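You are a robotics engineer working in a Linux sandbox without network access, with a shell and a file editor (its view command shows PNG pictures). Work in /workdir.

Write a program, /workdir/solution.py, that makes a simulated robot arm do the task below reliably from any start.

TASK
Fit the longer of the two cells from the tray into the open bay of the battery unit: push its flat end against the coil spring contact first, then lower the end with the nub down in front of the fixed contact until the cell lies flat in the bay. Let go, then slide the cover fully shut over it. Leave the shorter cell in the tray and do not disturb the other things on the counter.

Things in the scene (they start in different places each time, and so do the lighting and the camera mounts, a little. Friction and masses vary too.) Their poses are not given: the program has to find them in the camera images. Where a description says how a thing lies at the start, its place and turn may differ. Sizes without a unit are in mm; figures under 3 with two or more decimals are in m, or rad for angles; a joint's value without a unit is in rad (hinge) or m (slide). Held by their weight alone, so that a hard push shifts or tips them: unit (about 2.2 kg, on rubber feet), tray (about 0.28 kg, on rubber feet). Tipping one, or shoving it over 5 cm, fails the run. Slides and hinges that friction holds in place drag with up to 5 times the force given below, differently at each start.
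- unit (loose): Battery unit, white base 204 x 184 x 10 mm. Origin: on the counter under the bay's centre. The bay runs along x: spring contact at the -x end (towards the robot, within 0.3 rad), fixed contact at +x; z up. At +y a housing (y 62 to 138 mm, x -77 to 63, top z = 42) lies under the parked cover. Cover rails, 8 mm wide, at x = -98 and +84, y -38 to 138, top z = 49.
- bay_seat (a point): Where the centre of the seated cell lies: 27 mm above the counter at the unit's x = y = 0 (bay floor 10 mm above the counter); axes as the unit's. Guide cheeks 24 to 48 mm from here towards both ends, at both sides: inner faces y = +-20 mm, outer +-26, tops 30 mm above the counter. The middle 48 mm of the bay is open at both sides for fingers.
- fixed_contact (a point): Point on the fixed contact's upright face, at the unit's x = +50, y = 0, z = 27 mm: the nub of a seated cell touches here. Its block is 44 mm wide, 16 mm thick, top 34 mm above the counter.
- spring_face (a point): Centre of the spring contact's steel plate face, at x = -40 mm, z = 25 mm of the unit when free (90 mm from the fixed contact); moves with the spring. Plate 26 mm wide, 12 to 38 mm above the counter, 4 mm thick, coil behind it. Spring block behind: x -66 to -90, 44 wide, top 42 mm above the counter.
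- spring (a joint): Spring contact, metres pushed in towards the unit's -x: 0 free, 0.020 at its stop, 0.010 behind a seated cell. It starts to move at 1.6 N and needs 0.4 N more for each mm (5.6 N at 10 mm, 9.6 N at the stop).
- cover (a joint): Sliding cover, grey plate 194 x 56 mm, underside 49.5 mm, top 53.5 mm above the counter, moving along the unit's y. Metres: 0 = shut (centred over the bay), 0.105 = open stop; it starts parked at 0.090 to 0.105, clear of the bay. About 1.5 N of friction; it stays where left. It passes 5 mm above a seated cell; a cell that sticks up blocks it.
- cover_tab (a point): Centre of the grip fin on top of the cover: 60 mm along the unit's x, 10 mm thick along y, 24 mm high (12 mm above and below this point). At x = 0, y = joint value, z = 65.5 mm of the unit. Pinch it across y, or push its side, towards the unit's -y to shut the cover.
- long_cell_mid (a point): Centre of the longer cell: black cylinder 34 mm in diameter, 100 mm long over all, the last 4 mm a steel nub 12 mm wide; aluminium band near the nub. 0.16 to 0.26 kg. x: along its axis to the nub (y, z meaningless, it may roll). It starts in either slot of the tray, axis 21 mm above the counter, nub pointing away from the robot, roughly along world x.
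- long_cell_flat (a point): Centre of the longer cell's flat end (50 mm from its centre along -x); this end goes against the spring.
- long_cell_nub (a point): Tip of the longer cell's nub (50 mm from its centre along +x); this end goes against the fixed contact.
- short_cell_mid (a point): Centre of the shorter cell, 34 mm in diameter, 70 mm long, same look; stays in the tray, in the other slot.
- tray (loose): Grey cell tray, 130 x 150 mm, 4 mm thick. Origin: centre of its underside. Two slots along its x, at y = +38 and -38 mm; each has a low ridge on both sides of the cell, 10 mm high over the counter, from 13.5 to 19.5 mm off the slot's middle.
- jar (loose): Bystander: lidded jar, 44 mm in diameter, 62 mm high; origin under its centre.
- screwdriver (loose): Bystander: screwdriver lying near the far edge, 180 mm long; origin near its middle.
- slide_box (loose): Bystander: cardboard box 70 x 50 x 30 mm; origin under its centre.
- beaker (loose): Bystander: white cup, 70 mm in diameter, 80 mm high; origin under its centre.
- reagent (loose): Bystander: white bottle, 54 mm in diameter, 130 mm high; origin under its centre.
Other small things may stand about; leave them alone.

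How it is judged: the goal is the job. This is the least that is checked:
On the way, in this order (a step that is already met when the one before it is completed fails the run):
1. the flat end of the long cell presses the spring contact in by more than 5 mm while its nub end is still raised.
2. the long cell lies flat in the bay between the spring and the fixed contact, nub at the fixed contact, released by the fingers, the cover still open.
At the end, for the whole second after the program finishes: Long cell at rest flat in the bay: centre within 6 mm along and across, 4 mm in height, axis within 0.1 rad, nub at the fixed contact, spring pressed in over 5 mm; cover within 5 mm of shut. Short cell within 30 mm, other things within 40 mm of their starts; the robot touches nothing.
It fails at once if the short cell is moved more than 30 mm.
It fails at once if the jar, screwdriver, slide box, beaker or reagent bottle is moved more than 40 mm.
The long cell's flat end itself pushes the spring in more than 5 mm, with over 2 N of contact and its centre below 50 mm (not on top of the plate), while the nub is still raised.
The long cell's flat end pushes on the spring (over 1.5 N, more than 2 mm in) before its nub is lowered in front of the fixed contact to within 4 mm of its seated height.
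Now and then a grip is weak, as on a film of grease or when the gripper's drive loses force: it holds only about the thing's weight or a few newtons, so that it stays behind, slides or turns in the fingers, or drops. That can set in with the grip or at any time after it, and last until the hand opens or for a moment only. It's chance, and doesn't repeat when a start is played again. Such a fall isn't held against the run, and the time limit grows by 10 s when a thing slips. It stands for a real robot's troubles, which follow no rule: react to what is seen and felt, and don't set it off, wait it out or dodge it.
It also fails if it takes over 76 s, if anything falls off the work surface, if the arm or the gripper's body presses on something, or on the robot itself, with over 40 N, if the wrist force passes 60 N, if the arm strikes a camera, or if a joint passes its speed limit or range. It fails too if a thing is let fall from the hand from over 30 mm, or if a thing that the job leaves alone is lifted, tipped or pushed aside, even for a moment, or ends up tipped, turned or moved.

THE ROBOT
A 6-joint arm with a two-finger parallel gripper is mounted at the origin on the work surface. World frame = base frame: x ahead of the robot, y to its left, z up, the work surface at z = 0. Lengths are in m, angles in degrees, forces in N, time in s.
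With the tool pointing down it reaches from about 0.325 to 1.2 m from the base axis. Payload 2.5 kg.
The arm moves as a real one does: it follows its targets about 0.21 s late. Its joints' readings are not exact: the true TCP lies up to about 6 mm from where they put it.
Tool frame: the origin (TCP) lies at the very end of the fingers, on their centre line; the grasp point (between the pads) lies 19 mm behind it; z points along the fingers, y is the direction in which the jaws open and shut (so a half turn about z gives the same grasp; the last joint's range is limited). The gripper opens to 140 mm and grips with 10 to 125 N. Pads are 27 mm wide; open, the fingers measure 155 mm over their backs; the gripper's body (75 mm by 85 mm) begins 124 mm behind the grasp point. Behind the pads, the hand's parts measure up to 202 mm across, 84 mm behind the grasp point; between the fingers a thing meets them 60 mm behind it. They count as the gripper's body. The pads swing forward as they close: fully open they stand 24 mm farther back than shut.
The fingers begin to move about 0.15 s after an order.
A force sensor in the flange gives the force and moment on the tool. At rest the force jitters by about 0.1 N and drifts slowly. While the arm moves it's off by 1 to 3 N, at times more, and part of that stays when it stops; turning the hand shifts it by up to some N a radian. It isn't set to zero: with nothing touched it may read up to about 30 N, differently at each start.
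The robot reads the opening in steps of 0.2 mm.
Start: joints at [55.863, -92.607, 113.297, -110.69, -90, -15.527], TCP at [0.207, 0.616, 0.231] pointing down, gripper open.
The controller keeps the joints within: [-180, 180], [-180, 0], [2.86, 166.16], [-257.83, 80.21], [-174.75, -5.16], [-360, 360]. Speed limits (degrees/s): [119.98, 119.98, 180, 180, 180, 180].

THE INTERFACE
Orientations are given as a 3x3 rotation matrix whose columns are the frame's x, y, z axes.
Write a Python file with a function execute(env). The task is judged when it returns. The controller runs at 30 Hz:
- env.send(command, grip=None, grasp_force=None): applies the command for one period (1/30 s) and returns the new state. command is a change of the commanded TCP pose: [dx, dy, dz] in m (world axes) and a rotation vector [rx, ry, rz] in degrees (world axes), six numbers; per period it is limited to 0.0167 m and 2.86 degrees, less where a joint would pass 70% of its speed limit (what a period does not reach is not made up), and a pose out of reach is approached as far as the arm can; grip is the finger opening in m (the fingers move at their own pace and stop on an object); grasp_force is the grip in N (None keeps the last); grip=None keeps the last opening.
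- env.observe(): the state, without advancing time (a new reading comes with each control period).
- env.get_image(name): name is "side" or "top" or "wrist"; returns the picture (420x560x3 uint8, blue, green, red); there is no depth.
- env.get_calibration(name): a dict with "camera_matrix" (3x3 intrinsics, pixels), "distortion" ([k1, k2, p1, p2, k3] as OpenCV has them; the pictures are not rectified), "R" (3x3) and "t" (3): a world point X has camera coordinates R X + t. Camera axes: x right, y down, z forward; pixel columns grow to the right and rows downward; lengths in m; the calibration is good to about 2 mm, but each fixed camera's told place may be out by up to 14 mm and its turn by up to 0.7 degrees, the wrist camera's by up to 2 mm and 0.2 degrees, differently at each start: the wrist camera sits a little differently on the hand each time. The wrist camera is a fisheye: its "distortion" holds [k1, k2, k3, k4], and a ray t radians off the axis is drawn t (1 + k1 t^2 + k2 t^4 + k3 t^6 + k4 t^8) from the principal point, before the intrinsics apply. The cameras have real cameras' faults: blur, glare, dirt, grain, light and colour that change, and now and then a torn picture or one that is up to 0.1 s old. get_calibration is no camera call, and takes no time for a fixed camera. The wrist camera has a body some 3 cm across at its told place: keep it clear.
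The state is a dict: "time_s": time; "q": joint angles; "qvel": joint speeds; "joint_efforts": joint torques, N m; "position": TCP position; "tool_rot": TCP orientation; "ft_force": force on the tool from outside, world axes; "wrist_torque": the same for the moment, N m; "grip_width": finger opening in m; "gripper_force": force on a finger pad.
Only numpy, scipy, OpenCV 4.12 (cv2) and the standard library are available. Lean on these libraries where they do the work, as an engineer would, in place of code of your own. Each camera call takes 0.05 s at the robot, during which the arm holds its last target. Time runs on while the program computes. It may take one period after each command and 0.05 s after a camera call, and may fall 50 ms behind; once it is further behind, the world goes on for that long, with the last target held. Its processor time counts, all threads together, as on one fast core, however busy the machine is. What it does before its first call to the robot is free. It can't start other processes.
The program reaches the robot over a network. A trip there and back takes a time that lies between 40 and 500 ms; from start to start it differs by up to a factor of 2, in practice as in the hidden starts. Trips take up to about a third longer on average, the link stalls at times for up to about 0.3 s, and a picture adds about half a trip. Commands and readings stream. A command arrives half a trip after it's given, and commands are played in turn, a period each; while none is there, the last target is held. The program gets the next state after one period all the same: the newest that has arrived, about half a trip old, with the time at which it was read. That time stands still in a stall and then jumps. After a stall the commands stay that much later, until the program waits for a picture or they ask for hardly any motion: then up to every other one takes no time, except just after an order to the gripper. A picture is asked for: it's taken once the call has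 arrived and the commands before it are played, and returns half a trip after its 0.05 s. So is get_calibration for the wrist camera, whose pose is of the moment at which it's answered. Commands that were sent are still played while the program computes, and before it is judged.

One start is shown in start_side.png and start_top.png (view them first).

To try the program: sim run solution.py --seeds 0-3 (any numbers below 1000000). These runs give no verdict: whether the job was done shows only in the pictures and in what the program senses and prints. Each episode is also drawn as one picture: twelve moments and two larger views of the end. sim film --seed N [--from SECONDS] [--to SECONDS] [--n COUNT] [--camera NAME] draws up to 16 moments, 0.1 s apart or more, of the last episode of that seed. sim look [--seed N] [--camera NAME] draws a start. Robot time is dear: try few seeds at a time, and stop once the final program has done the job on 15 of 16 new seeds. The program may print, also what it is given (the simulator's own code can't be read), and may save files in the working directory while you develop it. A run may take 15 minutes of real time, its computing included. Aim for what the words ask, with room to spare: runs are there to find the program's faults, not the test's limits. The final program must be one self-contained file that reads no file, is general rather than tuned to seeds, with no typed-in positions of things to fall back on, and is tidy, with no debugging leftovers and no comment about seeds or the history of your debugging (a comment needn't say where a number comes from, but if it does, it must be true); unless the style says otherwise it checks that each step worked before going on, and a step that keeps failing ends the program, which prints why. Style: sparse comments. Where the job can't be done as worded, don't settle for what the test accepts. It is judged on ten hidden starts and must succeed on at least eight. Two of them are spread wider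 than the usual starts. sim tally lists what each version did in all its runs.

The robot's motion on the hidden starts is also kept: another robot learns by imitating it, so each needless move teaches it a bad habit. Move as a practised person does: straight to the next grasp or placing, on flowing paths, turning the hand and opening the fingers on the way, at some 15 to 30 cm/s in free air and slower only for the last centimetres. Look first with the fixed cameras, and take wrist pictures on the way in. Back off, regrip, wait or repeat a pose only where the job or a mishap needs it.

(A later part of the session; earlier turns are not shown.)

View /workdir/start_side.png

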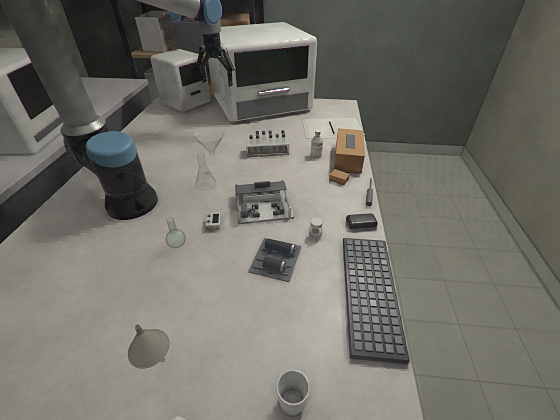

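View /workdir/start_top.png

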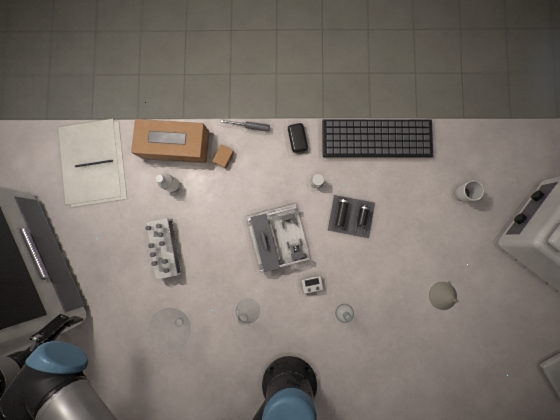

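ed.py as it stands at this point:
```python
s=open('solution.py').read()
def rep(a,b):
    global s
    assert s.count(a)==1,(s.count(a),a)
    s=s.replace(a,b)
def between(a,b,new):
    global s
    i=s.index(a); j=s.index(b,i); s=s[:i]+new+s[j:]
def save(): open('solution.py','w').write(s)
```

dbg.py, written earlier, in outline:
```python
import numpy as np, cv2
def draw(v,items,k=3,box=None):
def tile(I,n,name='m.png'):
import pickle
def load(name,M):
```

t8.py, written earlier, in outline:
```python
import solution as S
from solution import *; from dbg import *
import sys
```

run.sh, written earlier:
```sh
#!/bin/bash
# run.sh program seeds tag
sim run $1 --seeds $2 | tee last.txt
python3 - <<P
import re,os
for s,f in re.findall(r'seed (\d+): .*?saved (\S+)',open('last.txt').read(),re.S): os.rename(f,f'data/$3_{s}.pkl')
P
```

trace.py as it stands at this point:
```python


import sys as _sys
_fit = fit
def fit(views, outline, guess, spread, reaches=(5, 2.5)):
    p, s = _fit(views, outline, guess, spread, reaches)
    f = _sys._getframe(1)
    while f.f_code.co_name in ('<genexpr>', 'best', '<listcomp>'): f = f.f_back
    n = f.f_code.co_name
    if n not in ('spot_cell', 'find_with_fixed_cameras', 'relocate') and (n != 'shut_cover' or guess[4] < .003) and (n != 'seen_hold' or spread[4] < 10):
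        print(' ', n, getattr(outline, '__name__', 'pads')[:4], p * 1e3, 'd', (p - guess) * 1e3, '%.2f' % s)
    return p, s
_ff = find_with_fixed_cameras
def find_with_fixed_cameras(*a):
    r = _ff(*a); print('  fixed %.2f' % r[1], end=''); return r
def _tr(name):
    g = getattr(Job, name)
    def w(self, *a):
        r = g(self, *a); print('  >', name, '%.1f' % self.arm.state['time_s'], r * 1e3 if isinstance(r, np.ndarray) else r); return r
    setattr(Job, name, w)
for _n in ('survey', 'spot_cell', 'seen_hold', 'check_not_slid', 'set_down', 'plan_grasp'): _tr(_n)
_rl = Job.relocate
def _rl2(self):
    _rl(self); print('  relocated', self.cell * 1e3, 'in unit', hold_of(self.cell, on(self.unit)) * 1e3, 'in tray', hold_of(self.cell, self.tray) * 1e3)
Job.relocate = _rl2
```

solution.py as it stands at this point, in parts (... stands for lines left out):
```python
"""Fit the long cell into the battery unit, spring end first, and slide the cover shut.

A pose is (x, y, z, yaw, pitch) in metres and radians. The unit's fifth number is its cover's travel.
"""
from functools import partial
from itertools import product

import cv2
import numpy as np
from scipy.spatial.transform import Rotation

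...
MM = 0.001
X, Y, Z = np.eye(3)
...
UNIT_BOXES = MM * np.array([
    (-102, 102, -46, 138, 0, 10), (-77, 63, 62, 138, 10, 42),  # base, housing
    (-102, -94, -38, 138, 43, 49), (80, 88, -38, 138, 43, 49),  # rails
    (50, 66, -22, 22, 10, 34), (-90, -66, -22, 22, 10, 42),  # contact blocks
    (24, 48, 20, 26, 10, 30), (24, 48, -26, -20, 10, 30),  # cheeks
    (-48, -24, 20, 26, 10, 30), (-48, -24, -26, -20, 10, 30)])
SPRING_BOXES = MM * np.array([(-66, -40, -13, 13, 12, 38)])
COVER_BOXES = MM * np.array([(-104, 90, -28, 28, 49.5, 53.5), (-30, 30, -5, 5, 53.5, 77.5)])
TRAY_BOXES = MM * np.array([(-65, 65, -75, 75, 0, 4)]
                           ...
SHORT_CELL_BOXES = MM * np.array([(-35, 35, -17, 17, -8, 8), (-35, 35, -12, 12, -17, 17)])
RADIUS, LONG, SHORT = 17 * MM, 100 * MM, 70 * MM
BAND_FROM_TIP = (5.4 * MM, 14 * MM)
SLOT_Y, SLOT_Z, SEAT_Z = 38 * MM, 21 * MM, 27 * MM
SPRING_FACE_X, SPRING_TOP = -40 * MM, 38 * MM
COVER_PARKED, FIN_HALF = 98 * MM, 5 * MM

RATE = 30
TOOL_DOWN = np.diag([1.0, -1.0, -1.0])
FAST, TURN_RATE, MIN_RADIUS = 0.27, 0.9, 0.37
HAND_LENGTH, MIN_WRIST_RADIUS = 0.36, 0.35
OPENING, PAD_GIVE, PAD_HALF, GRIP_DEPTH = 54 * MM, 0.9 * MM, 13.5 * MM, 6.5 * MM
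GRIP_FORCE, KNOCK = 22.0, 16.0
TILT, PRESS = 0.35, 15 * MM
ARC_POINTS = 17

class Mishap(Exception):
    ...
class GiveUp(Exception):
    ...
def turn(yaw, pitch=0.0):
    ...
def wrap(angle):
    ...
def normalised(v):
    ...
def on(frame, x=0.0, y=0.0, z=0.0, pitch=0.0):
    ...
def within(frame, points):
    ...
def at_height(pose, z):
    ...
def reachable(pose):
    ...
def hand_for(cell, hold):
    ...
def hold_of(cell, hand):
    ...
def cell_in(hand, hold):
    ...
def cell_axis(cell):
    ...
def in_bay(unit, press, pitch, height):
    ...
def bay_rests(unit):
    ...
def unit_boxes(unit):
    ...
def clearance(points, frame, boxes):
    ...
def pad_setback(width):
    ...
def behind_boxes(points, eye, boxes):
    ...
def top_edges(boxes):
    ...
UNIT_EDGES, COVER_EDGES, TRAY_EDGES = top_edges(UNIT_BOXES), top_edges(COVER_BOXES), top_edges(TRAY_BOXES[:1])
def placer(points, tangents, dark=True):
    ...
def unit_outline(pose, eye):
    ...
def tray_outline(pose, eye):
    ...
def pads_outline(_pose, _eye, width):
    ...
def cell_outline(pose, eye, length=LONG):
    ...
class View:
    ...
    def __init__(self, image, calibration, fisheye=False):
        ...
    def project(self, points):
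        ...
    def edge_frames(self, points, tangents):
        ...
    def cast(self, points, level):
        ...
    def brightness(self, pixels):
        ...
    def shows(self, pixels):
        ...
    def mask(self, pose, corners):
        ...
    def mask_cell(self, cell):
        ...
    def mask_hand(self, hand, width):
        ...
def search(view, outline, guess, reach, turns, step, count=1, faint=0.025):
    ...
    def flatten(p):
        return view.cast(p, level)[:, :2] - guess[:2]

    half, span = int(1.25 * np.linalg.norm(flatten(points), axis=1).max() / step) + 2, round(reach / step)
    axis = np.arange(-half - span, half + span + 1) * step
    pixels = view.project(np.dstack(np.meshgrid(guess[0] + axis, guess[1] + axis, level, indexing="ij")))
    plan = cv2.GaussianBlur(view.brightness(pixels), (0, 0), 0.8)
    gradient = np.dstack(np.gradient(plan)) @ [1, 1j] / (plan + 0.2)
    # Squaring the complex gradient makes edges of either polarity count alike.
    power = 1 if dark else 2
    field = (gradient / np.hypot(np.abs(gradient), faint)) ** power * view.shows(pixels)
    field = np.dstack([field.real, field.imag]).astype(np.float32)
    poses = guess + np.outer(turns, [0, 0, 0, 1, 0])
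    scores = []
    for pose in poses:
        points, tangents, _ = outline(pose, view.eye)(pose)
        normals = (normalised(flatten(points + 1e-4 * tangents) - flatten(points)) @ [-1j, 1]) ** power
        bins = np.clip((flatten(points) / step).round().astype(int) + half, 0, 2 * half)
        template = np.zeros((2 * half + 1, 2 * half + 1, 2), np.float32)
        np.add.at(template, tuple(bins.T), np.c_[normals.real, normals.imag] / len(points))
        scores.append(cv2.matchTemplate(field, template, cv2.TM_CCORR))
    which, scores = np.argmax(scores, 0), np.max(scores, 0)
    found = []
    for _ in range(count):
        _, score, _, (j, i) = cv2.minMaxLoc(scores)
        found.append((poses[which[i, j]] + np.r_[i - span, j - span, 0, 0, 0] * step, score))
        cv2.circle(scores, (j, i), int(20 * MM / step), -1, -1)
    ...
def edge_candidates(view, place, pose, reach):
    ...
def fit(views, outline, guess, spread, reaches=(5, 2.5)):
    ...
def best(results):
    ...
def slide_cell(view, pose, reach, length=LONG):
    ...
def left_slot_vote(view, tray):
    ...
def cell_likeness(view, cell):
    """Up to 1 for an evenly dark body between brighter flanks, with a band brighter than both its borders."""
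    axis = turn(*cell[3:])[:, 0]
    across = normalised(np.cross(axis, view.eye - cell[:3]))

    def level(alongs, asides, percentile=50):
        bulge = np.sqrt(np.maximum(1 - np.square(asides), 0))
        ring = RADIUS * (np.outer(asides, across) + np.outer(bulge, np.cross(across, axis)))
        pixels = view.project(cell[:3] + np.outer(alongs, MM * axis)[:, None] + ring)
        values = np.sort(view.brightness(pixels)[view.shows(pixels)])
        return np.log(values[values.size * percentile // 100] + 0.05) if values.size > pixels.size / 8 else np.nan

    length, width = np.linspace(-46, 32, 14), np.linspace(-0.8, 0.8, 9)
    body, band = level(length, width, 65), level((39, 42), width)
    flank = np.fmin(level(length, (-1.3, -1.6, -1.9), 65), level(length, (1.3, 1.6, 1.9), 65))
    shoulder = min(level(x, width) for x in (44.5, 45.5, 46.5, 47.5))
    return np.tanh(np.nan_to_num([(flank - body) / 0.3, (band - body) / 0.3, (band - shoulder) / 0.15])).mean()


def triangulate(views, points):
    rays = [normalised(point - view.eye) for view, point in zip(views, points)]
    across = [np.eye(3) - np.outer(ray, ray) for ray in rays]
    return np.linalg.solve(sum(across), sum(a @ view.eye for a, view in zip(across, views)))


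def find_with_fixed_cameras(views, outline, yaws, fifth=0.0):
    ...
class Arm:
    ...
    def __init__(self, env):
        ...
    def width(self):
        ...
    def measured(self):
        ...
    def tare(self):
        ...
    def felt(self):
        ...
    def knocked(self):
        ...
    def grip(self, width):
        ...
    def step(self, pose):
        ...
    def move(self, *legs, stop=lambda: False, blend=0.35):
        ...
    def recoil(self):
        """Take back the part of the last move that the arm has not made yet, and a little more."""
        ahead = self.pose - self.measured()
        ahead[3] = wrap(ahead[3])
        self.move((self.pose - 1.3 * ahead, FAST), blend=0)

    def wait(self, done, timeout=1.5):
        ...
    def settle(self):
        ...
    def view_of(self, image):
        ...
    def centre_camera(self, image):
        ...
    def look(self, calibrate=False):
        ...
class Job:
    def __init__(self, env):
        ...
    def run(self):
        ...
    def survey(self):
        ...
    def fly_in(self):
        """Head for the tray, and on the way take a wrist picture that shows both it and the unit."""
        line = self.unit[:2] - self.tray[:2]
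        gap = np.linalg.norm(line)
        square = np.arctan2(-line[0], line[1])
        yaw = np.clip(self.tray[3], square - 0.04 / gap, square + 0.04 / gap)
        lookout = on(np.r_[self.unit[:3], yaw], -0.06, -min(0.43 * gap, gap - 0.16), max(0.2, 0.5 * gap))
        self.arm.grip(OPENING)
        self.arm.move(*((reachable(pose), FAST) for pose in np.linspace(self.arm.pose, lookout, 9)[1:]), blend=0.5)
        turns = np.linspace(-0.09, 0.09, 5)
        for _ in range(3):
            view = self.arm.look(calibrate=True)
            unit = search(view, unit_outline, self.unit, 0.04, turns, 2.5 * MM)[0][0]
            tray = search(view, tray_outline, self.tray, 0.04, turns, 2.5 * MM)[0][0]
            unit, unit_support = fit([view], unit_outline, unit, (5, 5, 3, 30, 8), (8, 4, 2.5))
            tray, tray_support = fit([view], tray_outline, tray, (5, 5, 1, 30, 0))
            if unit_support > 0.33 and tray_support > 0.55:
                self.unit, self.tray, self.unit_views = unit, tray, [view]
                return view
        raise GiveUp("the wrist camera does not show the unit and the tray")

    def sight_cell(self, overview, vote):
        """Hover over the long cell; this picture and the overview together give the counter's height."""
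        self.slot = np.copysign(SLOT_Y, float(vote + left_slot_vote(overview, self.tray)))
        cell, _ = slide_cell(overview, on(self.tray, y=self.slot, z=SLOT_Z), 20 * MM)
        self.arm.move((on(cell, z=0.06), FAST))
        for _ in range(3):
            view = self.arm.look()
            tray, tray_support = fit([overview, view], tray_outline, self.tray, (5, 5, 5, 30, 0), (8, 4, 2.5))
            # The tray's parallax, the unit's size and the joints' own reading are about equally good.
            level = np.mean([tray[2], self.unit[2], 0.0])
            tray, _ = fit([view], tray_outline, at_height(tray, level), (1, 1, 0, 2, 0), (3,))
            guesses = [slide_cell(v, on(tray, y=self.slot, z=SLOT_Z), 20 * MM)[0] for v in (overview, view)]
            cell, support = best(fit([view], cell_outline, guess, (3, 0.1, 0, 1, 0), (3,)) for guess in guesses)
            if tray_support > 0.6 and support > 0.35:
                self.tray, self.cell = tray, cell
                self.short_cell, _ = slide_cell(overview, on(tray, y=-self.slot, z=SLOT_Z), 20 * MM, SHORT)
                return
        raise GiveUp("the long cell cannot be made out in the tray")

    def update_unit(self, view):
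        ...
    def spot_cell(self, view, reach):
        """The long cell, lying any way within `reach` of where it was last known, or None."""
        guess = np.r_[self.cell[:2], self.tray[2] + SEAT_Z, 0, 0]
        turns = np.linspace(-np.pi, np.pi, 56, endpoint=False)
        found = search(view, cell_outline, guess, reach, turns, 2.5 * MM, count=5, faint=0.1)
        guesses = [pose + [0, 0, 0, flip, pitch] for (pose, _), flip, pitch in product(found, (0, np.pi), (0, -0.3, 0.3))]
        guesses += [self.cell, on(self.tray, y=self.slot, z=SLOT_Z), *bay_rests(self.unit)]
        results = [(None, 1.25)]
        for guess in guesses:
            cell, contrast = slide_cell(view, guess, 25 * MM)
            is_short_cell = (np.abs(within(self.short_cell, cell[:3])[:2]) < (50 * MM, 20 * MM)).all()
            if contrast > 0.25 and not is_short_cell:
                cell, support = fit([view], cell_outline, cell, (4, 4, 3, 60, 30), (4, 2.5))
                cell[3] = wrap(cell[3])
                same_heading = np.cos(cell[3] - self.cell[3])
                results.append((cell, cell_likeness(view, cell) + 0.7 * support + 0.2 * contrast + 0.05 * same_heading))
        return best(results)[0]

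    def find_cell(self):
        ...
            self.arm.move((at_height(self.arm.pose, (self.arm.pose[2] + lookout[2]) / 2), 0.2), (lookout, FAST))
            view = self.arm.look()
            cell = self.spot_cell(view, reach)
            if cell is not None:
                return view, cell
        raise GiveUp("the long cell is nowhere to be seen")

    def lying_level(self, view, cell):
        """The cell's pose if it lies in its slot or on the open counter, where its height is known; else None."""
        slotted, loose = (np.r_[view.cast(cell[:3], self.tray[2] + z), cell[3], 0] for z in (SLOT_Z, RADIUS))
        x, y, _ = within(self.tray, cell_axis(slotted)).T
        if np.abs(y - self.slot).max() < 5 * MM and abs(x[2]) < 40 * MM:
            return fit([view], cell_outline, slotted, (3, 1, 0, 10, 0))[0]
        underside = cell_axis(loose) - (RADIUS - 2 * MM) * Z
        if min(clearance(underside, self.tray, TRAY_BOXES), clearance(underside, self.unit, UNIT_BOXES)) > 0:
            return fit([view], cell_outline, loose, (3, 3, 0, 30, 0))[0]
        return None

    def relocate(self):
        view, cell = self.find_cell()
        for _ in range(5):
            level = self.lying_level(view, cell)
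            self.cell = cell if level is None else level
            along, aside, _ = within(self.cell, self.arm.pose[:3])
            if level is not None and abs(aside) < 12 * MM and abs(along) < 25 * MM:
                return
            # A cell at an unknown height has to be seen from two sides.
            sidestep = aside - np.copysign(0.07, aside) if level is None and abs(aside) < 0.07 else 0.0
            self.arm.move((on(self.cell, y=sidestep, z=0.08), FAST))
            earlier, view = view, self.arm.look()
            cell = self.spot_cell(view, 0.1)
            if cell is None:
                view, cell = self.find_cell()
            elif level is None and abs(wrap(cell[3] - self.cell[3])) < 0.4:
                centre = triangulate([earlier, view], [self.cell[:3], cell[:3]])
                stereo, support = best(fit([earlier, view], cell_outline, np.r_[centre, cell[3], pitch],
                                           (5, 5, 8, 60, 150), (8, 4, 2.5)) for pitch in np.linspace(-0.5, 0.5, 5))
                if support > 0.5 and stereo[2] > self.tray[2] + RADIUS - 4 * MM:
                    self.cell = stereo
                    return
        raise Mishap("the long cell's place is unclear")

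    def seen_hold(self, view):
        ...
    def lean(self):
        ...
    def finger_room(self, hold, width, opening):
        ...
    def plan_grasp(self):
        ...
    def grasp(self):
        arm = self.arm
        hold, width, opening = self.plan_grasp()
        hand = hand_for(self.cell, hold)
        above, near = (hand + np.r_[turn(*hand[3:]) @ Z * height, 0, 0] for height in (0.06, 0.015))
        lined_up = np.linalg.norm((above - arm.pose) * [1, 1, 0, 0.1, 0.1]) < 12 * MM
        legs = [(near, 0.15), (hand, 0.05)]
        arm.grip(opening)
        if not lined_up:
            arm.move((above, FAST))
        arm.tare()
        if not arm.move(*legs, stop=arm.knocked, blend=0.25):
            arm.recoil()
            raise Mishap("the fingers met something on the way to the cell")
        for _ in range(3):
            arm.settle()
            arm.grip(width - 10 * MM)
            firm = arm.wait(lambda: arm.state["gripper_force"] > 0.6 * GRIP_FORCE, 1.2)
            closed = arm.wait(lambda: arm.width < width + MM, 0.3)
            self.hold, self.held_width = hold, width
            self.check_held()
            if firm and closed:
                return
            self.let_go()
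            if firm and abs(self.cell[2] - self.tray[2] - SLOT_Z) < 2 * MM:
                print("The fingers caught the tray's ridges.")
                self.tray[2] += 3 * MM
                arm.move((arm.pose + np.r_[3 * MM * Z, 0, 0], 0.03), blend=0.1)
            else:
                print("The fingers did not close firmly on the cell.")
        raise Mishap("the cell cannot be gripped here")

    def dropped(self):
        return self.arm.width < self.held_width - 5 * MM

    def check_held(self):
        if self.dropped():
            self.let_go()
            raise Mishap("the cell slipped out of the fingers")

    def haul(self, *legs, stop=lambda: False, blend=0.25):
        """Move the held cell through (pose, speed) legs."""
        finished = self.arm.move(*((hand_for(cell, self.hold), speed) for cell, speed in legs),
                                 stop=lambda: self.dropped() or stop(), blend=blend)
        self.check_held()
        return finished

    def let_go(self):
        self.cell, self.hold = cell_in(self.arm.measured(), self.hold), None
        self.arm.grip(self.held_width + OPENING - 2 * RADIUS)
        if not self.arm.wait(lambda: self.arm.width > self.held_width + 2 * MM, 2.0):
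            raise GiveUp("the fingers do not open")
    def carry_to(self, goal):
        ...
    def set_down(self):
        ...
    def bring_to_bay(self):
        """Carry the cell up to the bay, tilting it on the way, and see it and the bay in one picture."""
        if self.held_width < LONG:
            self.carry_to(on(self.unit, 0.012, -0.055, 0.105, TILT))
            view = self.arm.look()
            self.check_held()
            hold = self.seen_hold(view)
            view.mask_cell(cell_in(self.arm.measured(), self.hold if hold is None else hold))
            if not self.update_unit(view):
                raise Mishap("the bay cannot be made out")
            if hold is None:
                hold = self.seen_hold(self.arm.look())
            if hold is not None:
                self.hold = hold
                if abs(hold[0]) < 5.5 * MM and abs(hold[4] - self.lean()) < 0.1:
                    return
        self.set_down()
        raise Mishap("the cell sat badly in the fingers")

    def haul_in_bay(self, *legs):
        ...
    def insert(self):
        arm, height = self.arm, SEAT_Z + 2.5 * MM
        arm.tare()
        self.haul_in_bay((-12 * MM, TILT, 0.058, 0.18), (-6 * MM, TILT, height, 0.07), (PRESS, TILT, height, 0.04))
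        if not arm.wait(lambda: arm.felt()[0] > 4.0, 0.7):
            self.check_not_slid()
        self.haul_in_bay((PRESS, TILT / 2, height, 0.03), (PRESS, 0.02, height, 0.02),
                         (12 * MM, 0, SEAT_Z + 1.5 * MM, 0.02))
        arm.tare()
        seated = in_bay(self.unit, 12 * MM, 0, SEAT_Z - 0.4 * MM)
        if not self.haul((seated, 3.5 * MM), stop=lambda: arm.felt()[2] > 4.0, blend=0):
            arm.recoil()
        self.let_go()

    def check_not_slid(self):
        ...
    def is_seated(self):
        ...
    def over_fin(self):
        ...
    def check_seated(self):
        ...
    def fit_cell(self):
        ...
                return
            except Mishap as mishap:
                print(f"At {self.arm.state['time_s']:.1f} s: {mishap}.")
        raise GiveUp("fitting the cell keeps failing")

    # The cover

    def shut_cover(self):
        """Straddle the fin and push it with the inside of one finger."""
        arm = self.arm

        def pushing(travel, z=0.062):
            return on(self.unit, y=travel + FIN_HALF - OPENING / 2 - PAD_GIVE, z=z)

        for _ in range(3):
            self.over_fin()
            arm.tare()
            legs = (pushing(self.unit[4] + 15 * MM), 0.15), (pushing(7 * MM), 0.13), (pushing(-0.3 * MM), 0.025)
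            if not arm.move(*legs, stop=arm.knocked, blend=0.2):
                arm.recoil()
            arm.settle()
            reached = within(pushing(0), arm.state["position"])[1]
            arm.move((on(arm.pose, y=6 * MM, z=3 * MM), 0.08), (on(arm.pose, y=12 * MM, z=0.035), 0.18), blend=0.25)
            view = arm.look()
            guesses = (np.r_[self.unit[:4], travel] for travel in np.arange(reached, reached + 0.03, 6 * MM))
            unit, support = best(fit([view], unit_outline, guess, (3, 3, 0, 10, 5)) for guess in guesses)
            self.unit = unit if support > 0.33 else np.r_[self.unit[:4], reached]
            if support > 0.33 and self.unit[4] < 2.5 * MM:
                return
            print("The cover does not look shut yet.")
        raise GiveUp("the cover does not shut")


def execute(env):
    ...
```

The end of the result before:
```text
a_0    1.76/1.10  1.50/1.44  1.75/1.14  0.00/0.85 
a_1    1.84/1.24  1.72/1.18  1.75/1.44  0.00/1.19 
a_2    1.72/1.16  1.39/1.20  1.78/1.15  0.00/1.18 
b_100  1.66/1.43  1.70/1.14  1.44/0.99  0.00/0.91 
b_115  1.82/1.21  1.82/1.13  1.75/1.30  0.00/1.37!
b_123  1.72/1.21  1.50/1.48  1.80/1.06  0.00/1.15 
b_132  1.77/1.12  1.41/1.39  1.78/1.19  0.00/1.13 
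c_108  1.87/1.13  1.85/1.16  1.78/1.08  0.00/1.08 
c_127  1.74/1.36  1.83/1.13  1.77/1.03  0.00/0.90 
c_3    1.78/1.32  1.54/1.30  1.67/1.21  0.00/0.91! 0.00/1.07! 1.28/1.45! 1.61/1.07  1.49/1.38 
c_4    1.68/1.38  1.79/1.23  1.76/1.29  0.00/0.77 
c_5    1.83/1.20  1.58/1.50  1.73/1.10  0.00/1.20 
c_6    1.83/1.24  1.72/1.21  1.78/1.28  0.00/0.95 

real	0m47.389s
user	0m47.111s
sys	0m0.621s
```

```bash
cd /workdir; python3 - <<'E'
from ed import *
rep('(4, 4, 3, 60, 30), (4, 2.5))','(4, 4, 2, 60, 20), (7, 2.5))')
rep('count=5, faint=0.1','count=8, faint=0.05')
rep('int(20 * MM / step), -1, -1)','5, -1, -1)')
save()
E
time python3 t9.py a_0 a_1 a_2 b_100 b_115 b_123 b_132 c_108 c_127 c_3 c_4 c_5 c_6
```

```text
a_0    1.76/1.06  1.50/1.58! 1.74/1.13  0.00/0.91 
a_1    1.84/1.33  1.71/1.47  1.74/1.44  0.00/1.17 
a_2    1.72/1.31  1.37/1.31  1.76/1.28  0.00/1.16 
b_100  1.70/1.43  1.68/1.14  1.52/0.99  0.00/1.07 
b_115  1.81/1.61  1.80/1.13  1.74/1.30  0.00/1.36!
b_123  1.72/1.23  1.49/1.47  1.79/1.25  0.00/1.15 
b_132  1.77/1.13  1.40/1.39  1.77/1.23  0.00/1.06 
c_108  1.86/1.13  1.84/1.17  1.76/1.43  0.00/1.07 
c_127  1.64/1.52  1.81/1.57  1.74/1.04  0.00/1.00 
c_3    1.77/1.31  1.48/1.40  1.65/1.40  0.00/1.03! 0.76/1.08! 1.49/1.45  1.54/1.17  1.46/1.45 
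c_4    1.83/1.40  1.78/1.22  1.74/1.38  0.00/1.02 
c_5    1.82/1.73  1.55/1.49  1.72/1.10  0.00/1.18 
c_6    1.83/1.24  1.71/1.20  1.77/1.27  0.00/1.13 

real	0m51.701s
user	0m51.396s
sys	0m0.591s
```

```bash
cd /workdir; cat > t10.py <<'E'
import solution as S
from solution import *; from dbg import *; from t8 import coarse
I=[]
for n in 'a_0 a_2 b_123 b_132 c_3 c_5'.split():
    log,V=load(n,S); u,t=coarse(V)
    t=fit(V[2:4],tray_outline,at_height(t,-.0035),(5,5,0,30,0),(8,4,2.5))[0]
    v=V[3];c=slide_cell(v,on(t,y=np.copysign(.038,left_slot_vote(V[2],t)),z=.021),.02)[0]
    c,s=fit([v],cell_outline,c,(4,4,2,60,20),(7,2.5))
    xs=np.arange(34,52,.5); P=c[:3]+np.outer(xs,MM*turn(*c[3:])[:,0])+(RADIUS*np.array([0,.6,.8]))@turn(*c[3:]).T
    print(n,round(s,2),cell_likeness(v,c),(v.brightness(v.project(P)[None])[0]*100).astype(int))
    I.append(draw(v,[(cell_outline,c)],6)[140*6:200*6,250*6:315*6])
tile(I,3)
E
python3 t10.py
```

View /workdir/m.png

```text
a_0 0.86 0.73714703 [ 44  44  48  56  74  90  97 100  99 100 100 100  99  99  99  99  99  99 100  99  97  89  75  61  55  57  62  64  62  57  53  50  50  53  58  62]
a_2 0.74 0.6691234 [30 30 31 34 42 54 65 74 80 82 82 82 81 81 81 81 81 80 79 76 69 60 48 37 33 31 31 31 30 27 25 24 23 22 23 23]
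b_123 0.9 0.65145606 [28 29 31 39 49 63 74 80 85 86 85 85 85 85 85 85 86 87 87 84 76 65 51 42 42 44 46 46 45 44 43 43 44 45 46 47]
b_132 0.88 0.5942841 [25 25 28 38 51 67 81 88 93 95 95 95 95 95 95 95 95 94 93 88 78 65 49 38 37 39 42 43 42 40 39 38 38 39 40 41]
c_3 0.82 0.74397594 [21 21 23 27 33 42 49 55 60 63 64 65 65 65 65 65 67 70 71 70 63 55 44 35 32 33 34 33 30 25 19 14 10  9 10 10]
c_5 0.91 0.71944577 [20 20 23 31 44 60 70 79 82 82 80 78 76 76 77 78 79 77 73 65 54 42 30 22 20 20 20 19 17 13 11  9  8  8  9 10]
```

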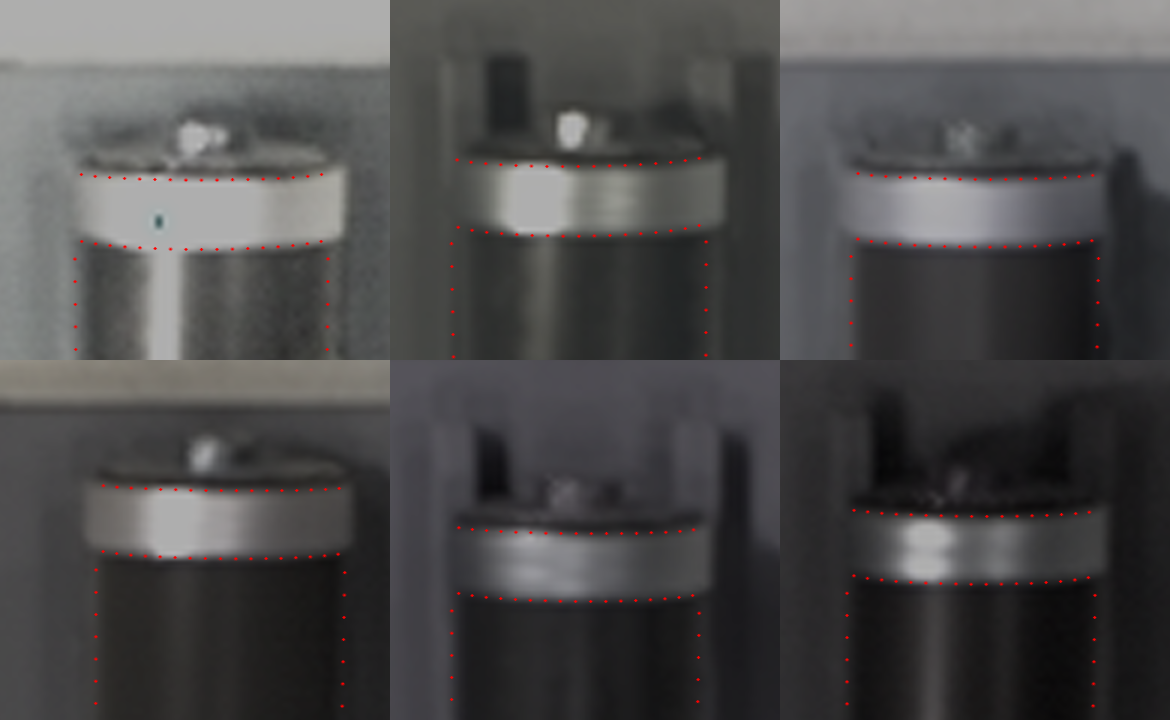

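```bash
cd /workdir; python3 - <<'E'
from ed import *
between('    flank = np.fmin','def triangulate','''    left, right = (level(length, side * np.array([1.3, 1.6, 1.9]), 65) for side in (1, -1))
    shoulder = min(level(x, width) for x in (44.5, 45.5, 46.5, 47.5))
    contrasts = np.nan_to_num([left - body, right - body, band - body, band - shoulder])
    return np.tanh(contrasts / 0.25) @ [0.125, 0.125, 0.3, 0.45]


''')
rep('results = [(None, 1.25)]','results = [(None, 1.3)]')
rep('= 0.27, 0.9, 0.37','= 0.27, 1.1, 0.37')
rep('self.move((self.pose - 1.3 * ahead, FAST), blend=0)','''extra = min(0.4, MM / max(np.linalg.norm(ahead[:3]), MM))
        self.move((self.pose - (1 + extra) * ahead, FAST), blend=0)''')
between('    def dropped','    def haul(','''    def dropped(self):
        return self.arm.width < self.held_width - 4 * MM

    def firm(self):
        return self.arm.state["gripper_force"] > 0.6 * GRIP_FORCE

    def check_held(self):
        if self.dropped():
            if self.arm.pose[2] < self.arm.state["position"][2] - 2 * MM:
                self.arm.grip(self.held_width + OPENING - 2 * RADIUS)
                self.arm.recoil()
            self.let_go()
            raise Mishap("the cell slipped out of the fingers")

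''')
rep('arm.wait(lambda: arm.state["gripper_force"] > 0.6 * GRIP_FORCE, 1.2)','arm.wait(self.firm, 1.2)')
rep('if abs(hold[0]) < 5.5 * MM and abs(hold[4] - self.lean()) < 0.1:','if self.firm() and abs(hold[0]) < 5.5 * MM and abs(hold[4] - self.lean()) < 0.1:')
rep('lambda: arm.felt()[0] > 4.0, 0.7','lambda: arm.felt()[0] > 4.0 and self.firm(), 0.7')
between('    def lying_level','        x, y, _ = within','''    def known_rest(self, view, cell):
        """The cell's pose if it lies where its height is known (bay, slot, open counter), else None."""
        leaning, support = fit([view], cell_outline, bay_rests(self.unit)[-1], (5, 1, 0, 30, 0), (8, 4, 2.5))
        if support > 0.65 and (np.abs(hold_of(leaning, cell)[:4]) < (6 * MM, 6 * MM, 0.02, 0.1)).all():
            return leaning
        slotted, loose = (np.r_[view.cast(cell[:3], self.tray[2] + z), cell[3], 0] for z in (SLOT_Z, RADIUS))
''')
between('            level = self.lying_level','            earlier, view','''            rest = self.known_rest(view, cell)
            self.cell = cell if rest is None else rest
            along, aside, _ = within(self.cell, self.arm.pose[:3])
            if rest is not None and np.hypot(along, aside) < 25 * MM:
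                return
            # A cell at an unknown height has to be seen from two sides.
            sidestep = aside - np.copysign(0.07, aside) if rest is None and abs(aside) < 0.07 else 0.0
            self.arm.move((on(self.cell, -0.4 * abs(sidestep), sidestep, 0.08), FAST))
''')
rep('elif level is None and','elif rest is None and')
between('        for _ in range(3):\n            self.over_fin()','        raise GiveUp("the cover does','''        def blocked():
            drag.append(np.abs(arm.felt()).max())
            return min(drag) > KNOCK

        for _ in range(3):
            self.over_fin()
            arm.tare()
            drag = deque([0.0], maxlen=2)
            travel = max(self.unit[4], 7 * MM)
            if not arm.move((pushing(travel + 15 * MM), 0.15), (pushing(travel), 0.08), (pushing(7 * MM), 0.13),
                            (pushing(0), 0.025), stop=blocked, blend=0.2):
                arm.recoil()
            arm.settle()
            arm.move((on(arm.pose, y=6 * MM, z=3 * MM), 0.08), (on(arm.pose, y=12 * MM, z=0.035), 0.18), blend=0.25)
            self.measure_cover()
            if self.unit[4] < 2.5 * MM:
                return
            print(f"The cover is still {self.unit[4] / MM:.0f} mm open.")
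''')
rep('''    def shut_cover(self):''','''    def measure_cover(self):
        for _ in range(3):
            view = self.arm.look()
            guesses = (np.r_[self.unit[:4], travel] for travel in np.arange(0, 0.11, 7 * MM))
            unit, support = best(fit([view], unit_outline, guess, (3, 3, 0, 10, 5), (6, 2.5)) for guess in guesses)
            if support > 0.3:
                self.unit = unit
                return
        raise GiveUp("the cover cannot be made out")

    def shut_cover(self):''')
rep('from functools','from collections import deque\nfrom functools')
save()
E
python3 t9.py a_0 a_1 a_2 b_100 b_115 b_123 b_132 c_127 c_3 c_5
cat > inj.py <<'E'


class _Inj:
    """Development only: opens the fingers for a moment at a chosen phase, once."""
    def __init__(s, e):
        s.e = e; s.n = None; s.done = False; s.last = None; s.k = 0
        import json
        modes = json.load(open('modes.json')); key = '%05d' % (int(abs(e.get_calibration('top')['t'].sum()) * 1e8) % 100000)
        s.mode = modes[key]; print('  MODE', s.mode)
        s.observe, s.get_image, s.get_calibration = e.observe, e.get_image, e.get_calibration
    def send(s, c, grip=None, grasp_force=None):
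        f = _sys._getframe(); names = []
        while f: names.append(f.f_code.co_name); f = f.f_back
        if grip is not None: s.last = grip; s.n = None
        if not s.done and s.mode[0] in names:
            s.k += 1
            if s.k >= s.mode[1]: s.done = True; s.n = s.mode[2]; grip = 0.038
        elif s.n is not None:
            s.n -= 1
            if s.n <= 0: s.n = None; grip = s.last
        return s.e.send(c, grip=grip, grasp_force=grasp_force)
_wrap = _Inj
E
echo '{"14230":["carry_to",1,6],"36309":["carry_to",32,6],"40965":["insert",44,4],"74468":["insert",2,6]}' > modes.json
sed -i "s/n != 'shut_cover'/n != 'measure_cover'/; s/print('  >', name, '%.1f' % self.arm.state\['time_s'\], r \* 1e3 if isinstance(r, np.ndarray) else r)/print('  >', name, '%.1f' % self.arm.state['time_s'], np.hstack(r) * 1e3 if isinstance(r, (np.ndarray, tuple)) else r)/; s/'relocate') and/'relocate', 'fly_in', 'centre_camera', 'sight_cell') and/" trace.py
cat solution.py trace.py inj.py rec.py > fault.py; ./run.sh fault.py 0,1,2,4 f
```

```text
a_0    1.80/1.28  1.64/1.62  1.75/1.03  0.00/1.03 
a_1    1.85/1.34  1.75/1.55  1.75/1.32  0.00/1.13 
a_2    1.76/1.33  1.56/1.36  1.77/1.20  0.00/1.27!
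b_100  1.78/1.57  1.74/1.32  1.53/1.23  0.00/1.18 
b_115  1.84/1.58  1.82/1.33  1.73/1.20  0.00/1.25!
b_123  1.73/1.32  1.70/1.50  1.78/1.13  0.00/1.04 
b_132  1.75/1.15  1.64/1.43  1.77/1.11  0.00/1.05 
c_127  1.75/1.45  1.81/1.56  1.74/0.98  0.00/0.80 
c_3    1.78/1.40  1.66/1.50  1.76/1.47  0.00/0.96! 0.83/1.15! 1.63/1.54  1.68/1.09  1.65/1.57 
c_5    1.83/1.75  1.73/1.54  1.73/1.15  0.00/1.21 
seed 0: stopped at 27.91 s: the force at the wrist passed 60 N (27.91 s, 0.82 s of it while the program computed)
  peaks (forces smoothed over 0.04 s; joint_speed as a share of its limit): {'wrist_N': 60.19, 'joint_speed': 0.34}
  printed:
      MODE ['carry_to', 1, 6]
      fixed 0.42  fixed 0.86  > survey 0.1 -1.1655737
      > plan_grasp 6.7 [ 0.   0.   6.5  0.   0.  34.  54. ]
      > seen_hold 10.4 [1.9 1.2 5.8 0.  0. ]
      update_unit unit [ 573.9   -2.5   -5.9 -290.5   99.3] d [ 0.1 -0.3  1.5  1.3  0. ] 0.59
      update_unit unit [ 574.3   -3.1   -4.  -289.2   99.1] d [ 0.4 -0.6 -0.   1.3 -0.2] 0.55
    At 13.8 s: the cell knocked against the bay.
      > seen_hold 15.2 [4.  0.8 5.  0.  0. ]
      update_unit unit [ 575.4   -3.8   -4.  -282.1   99. ] d [ 1.1 -0.6 -0.   7.2 -0.1] 0.53
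      update_unit unit [ 575.4   -3.8   -4.  -281.8   99. ] d [-0.  -0.  -0.   0.3 -0. ] 0.53
    At 18.6 s: the cell knocked against the bay.
      > seen_hold 20.0 [3.8 0.8 5.1 0.  0. ]
      update_unit unit [ 575.5   -3.8   -4.  -278.5   99. ] d [ 0.1 -0.1 -0.   3.3  0. ] 0.53
      update_unit unit [ 575.4   -3.8   -4.  -278.4   99. ] d [-0.1  0.  -0.   0.1  0. ] 0.54
    At 23.4 s: the cell knocked against the bay.
      > seen_hold 25.0 [3.9 0.9 5.1 0.  0. ]
      update_unit unit [ 575.6   -3.9   -4.  -278.7   99. ] d [ 0.2 -0.  -0.  -0.3  0.1] 0.52
      update_unit unit [ 575.6   -3.9   -4.  -278.7   99. ] d [-0.  0. -0.  0.  0.] 0.52
    saved data/r_14230.pkl
seed 1: ran (30.07 s, 1.73 s of it while the program computed)
  peaks (forces smoothed over 0.04 s; joint_speed as a share of its limit): {'wrist_N': 11.92, 'joint_speed': 0.28}
  printed:
      MODE ['carry_to', 32, 6]
      fixed 0.45  fixed 0.98  > survey 0.1 0.9637124
      > plan_grasp 6.7 [ 0.   0.   6.5  0.   0.  34.  54. ]
    At 9.1 s: the cell slipped out of the fingers.
      > spot_cell 10.1 [ 597.9 -194.8   14.6 -198.7  -26.9]
      known_rest cell [628.4 123.2  36.7 284.9 280. ] d [-4.1  0.1  0.  17.5 -0. ] 0.19
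      known_rest cell [ 598.9 -194.9   18.1 -195.9   -0. ] d [ 0.1 -0.1 -0.   2.8 -0. ] 0.79
      relocated [ 598.9 -194.9   18.1 -195.9   -0. ] in unit [-105.2 -297.9   22.2 -463.3   -0. ] in tray [ 0.4 37.3 21.  -6.9  0. ]
      > plan_grasp 10.1 [ 0.   0.   6.5  0.   0.  34.  54. ]
    At 13.5 s: the cell slipped out of the fingers.
      > spot_cell 14.6 [ 597.4 -195.4   13.8 -180.8  -15.8]
      known_rest cell [633.4 123.4  36.7 224.5 280. ] d [  0.9   0.3  -0.  -42.9  -0. ] 0.34
      known_rest cell [ 598.4 -194.9   18.1 -177.2    0. ] d [-0.2 -0.  -0.   3.7  0. ] 0.87
      > spot_cell 16.1 [ 598.8 -196.1   19.4 -184.3    8.8]
      known_rest cell [628.5 123.2  36.7 276.4 280. ] d [-4.   0.1  0.   9.  -0. ] 0.16
      known_rest cell [ 598.4 -196.    18.1 -184.8   -0. ] d [-0.   0.   0.  -0.4 -0. ] 0.83
      relocated [ 598.4 -196.    18.1 -184.8   -0. ] in unit [-105.9 -298.8   22.2 -452.2   -0. ] in tray [ 0.2 36.2 21.   4.2  0. ]
      > plan_grasp 16.1 [ 0.   0.   6.5  0.   0.  34.  54. ]
      > seen_hold 20.4 [ 0.3 -0.4  6.4  0.   0. ]
      update_unit unit [622.  118.   -4.2 269.3  97.6] d [ 0.4 -2.1 -0.1  1.9  0.7] 0.69
      update_unit unit [621.8 117.4  -2.9 270.4  97. ] d [-0.3 -0.6 -0.   1.1 -0.6] 0.78
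      check_seated cell [621.7 117.5  24.1 270.7  -0. ] d [-0.   0.1 -0.   0.3 -0. ] 0.80
      check_seated cell [625.5 118.5  30.6 270.9 130. ] d [-0.1  0.1 -0.   0.4 -0. ] 0.42
      check_seated cell [630.9 120.3  37.9 270.6 280. ] d [-1.7 -0.1  0.   0.1  0. ] 0.43
      measure_cover unit [621.2 118.2  -2.9 272.4  -0.6] d [-0.6  0.8 -0.   2.  -0.6] 0.66
    Done: the long cell is seated and the cover is shut.
    saved data/r_36309.pkl
seed 2: stopped at 12.97 s: the force at the wrist passed 60 N (12.97 s, 0.53 s of it while the program computed)
  peaks (forces smoothed over 0.04 s; joint_speed as a share of its limit): {'wrist_N': 62.34, 'joint_speed': 0.27}
  printed:
      MODE ['insert', 44, 4]
      fixed 0.51  fixed 0.97  > survey 0.1 -0.7639059
      > plan_grasp 7.0 [ 0.   0.   6.5  0.   0.  34.  54. ]
      > seen_hold 10.8 [ 0.4 -0.2  6.4  0.   0. ]
      update_unit unit [ 596.6   38.6   -4.4 -246.7   99.8] d [ 0.2  0.1  0.   1.6 -0.1] 0.69
      update_unit unit [ 596.2   39.2   -2.  -245.3   98.1] d [-0.4  0.6 -0.   1.4 -1.6] 0.65
    saved data/r_40965.pkl
seed 4: ran (27.24 s, 1.29 s of it while the program computed)
  peaks (forces smoothed over 0.04 s; joint_speed as a share of its limit): {'wrist_N': 7.71, 'joint_speed': 0.39}
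  printed:
      MODE ['insert', 2, 6]
      fixed 0.44  fixed 0.97  > survey 0.1 1.022928
      > plan_grasp 6.5 [ 0.   0.   6.5  0.   0.  34.  54. ]
      > seen_hold 10.2 [0.3 0.1 6.4 0.  0. ]
      update_unit unit [ 507.    55.    -5.3 -250.4  103.9] d [ 0.1 -0.6  1.3 -0.6 -0.5] 0.76
      update_unit unit [ 506.8   54.4   -4.2 -249.6  103.7] d [-0.2 -0.6 -0.   0.8 -0.3] 0.78
    At 11.1 s: the cell slipped out of the fingers.
      > spot_cell 12.5 [ 505.8   -4.8   17.5 -256.    86.5]
      known_rest cell [ 519.3   51.8   36.6 -214.8  280. ] d [ 1.7  0.1 -0.  34.8  0. ] 0.24
      known_rest cell [ 503.3   -4.5   12.8 -267.1    0. ] d [ -1.3   0.4  -0.  -11.1   0. ] 0.79
      > spot_cell 13.9 [ 504.8   -5.2   13.7 -255.7   59.3]
      known_rest cell [ 519.5   53.5   36.6 -240.5  280. ] d [1.8 1.9 0.  9.1 0. ] 0.20
      known_rest cell [ 503.5   -4.8   12.8 -257.6    0. ] d [-1.1  0.3  0.  -1.9  0. ] 0.78
      relocated [ 503.5   -4.8   12.8 -257.6    0. ] in unit [ 11.5 -58.2  17.   -8.1   0. ] in tray [  16.5  209.1   17.  -177.8    0. ]
      > plan_grasp 13.9 [ 0.  0.  3.  0.  0. 34. 42.]
      > seen_hold 17.5 [0.9 0.1 2.7 0.  0. ]
      update_unit unit [ 506.7   54.2   -4.2 -248.7  103.6] d [-0.1 -0.2 -0.   0.9 -0.1] 0.79
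      update_unit unit [ 506.7   54.2   -4.2 -248.8  103.6] d [ 0.  -0.  -0.  -0.1  0. ] 0.79
      check_seated cell [ 506.7   54.1   22.8 -249.     0. ] d [-0.  -0.1  0.  -0.2  0. ] 0.71
      check_seated cell [ 510.4   53.2   29.3 -248.2  130. ] d [-0.2 -0.1  0.   0.5 -0. ] 0.51
      check_seated cell [ 515.6   51.5   36.6 -248.5  280. ] d [-2.   0.1 -0.   0.2 -0. ] 0.35
      measure_cover unit [ 506.3   54.5   -4.2 -246.8    0.2] d [-0.4  0.3 -0.   2.   0.2] 0.66
    Done: the long cell is seated and the cover is shut.
    saved data/r_74468.pkl
seed 0 drawn, picture: /workdir/pics/film_20_0.png
seed 1 drawn, picture: /workdir/pics/film_20_1.png
seed 2 drawn, picture: /workdir/pics/film_20_2.png
seed 4 drawn, picture: /workdir/pics/film_20_4.png
4 run
```

```bash
cd /workdir; python3 -c "
import solution as S; from dbg import *
D=[load(f'f_{s}',S) for s in (0,2,1)]
tile([trace(D[0][0],7,28),trace(D[1][0],10.5,13.5),trace(D[2][0],7,18)],1,'m2.png')
tile([v.image for v in D[0][1][4:8]],2)
"; sim film --seed 2 --from 12 --to 13 --n 9 --camera wrist
```

View /workdir/m2.png

View /workdir/m.png

```text
picture: /workdir/pics/part_0_2.png
```

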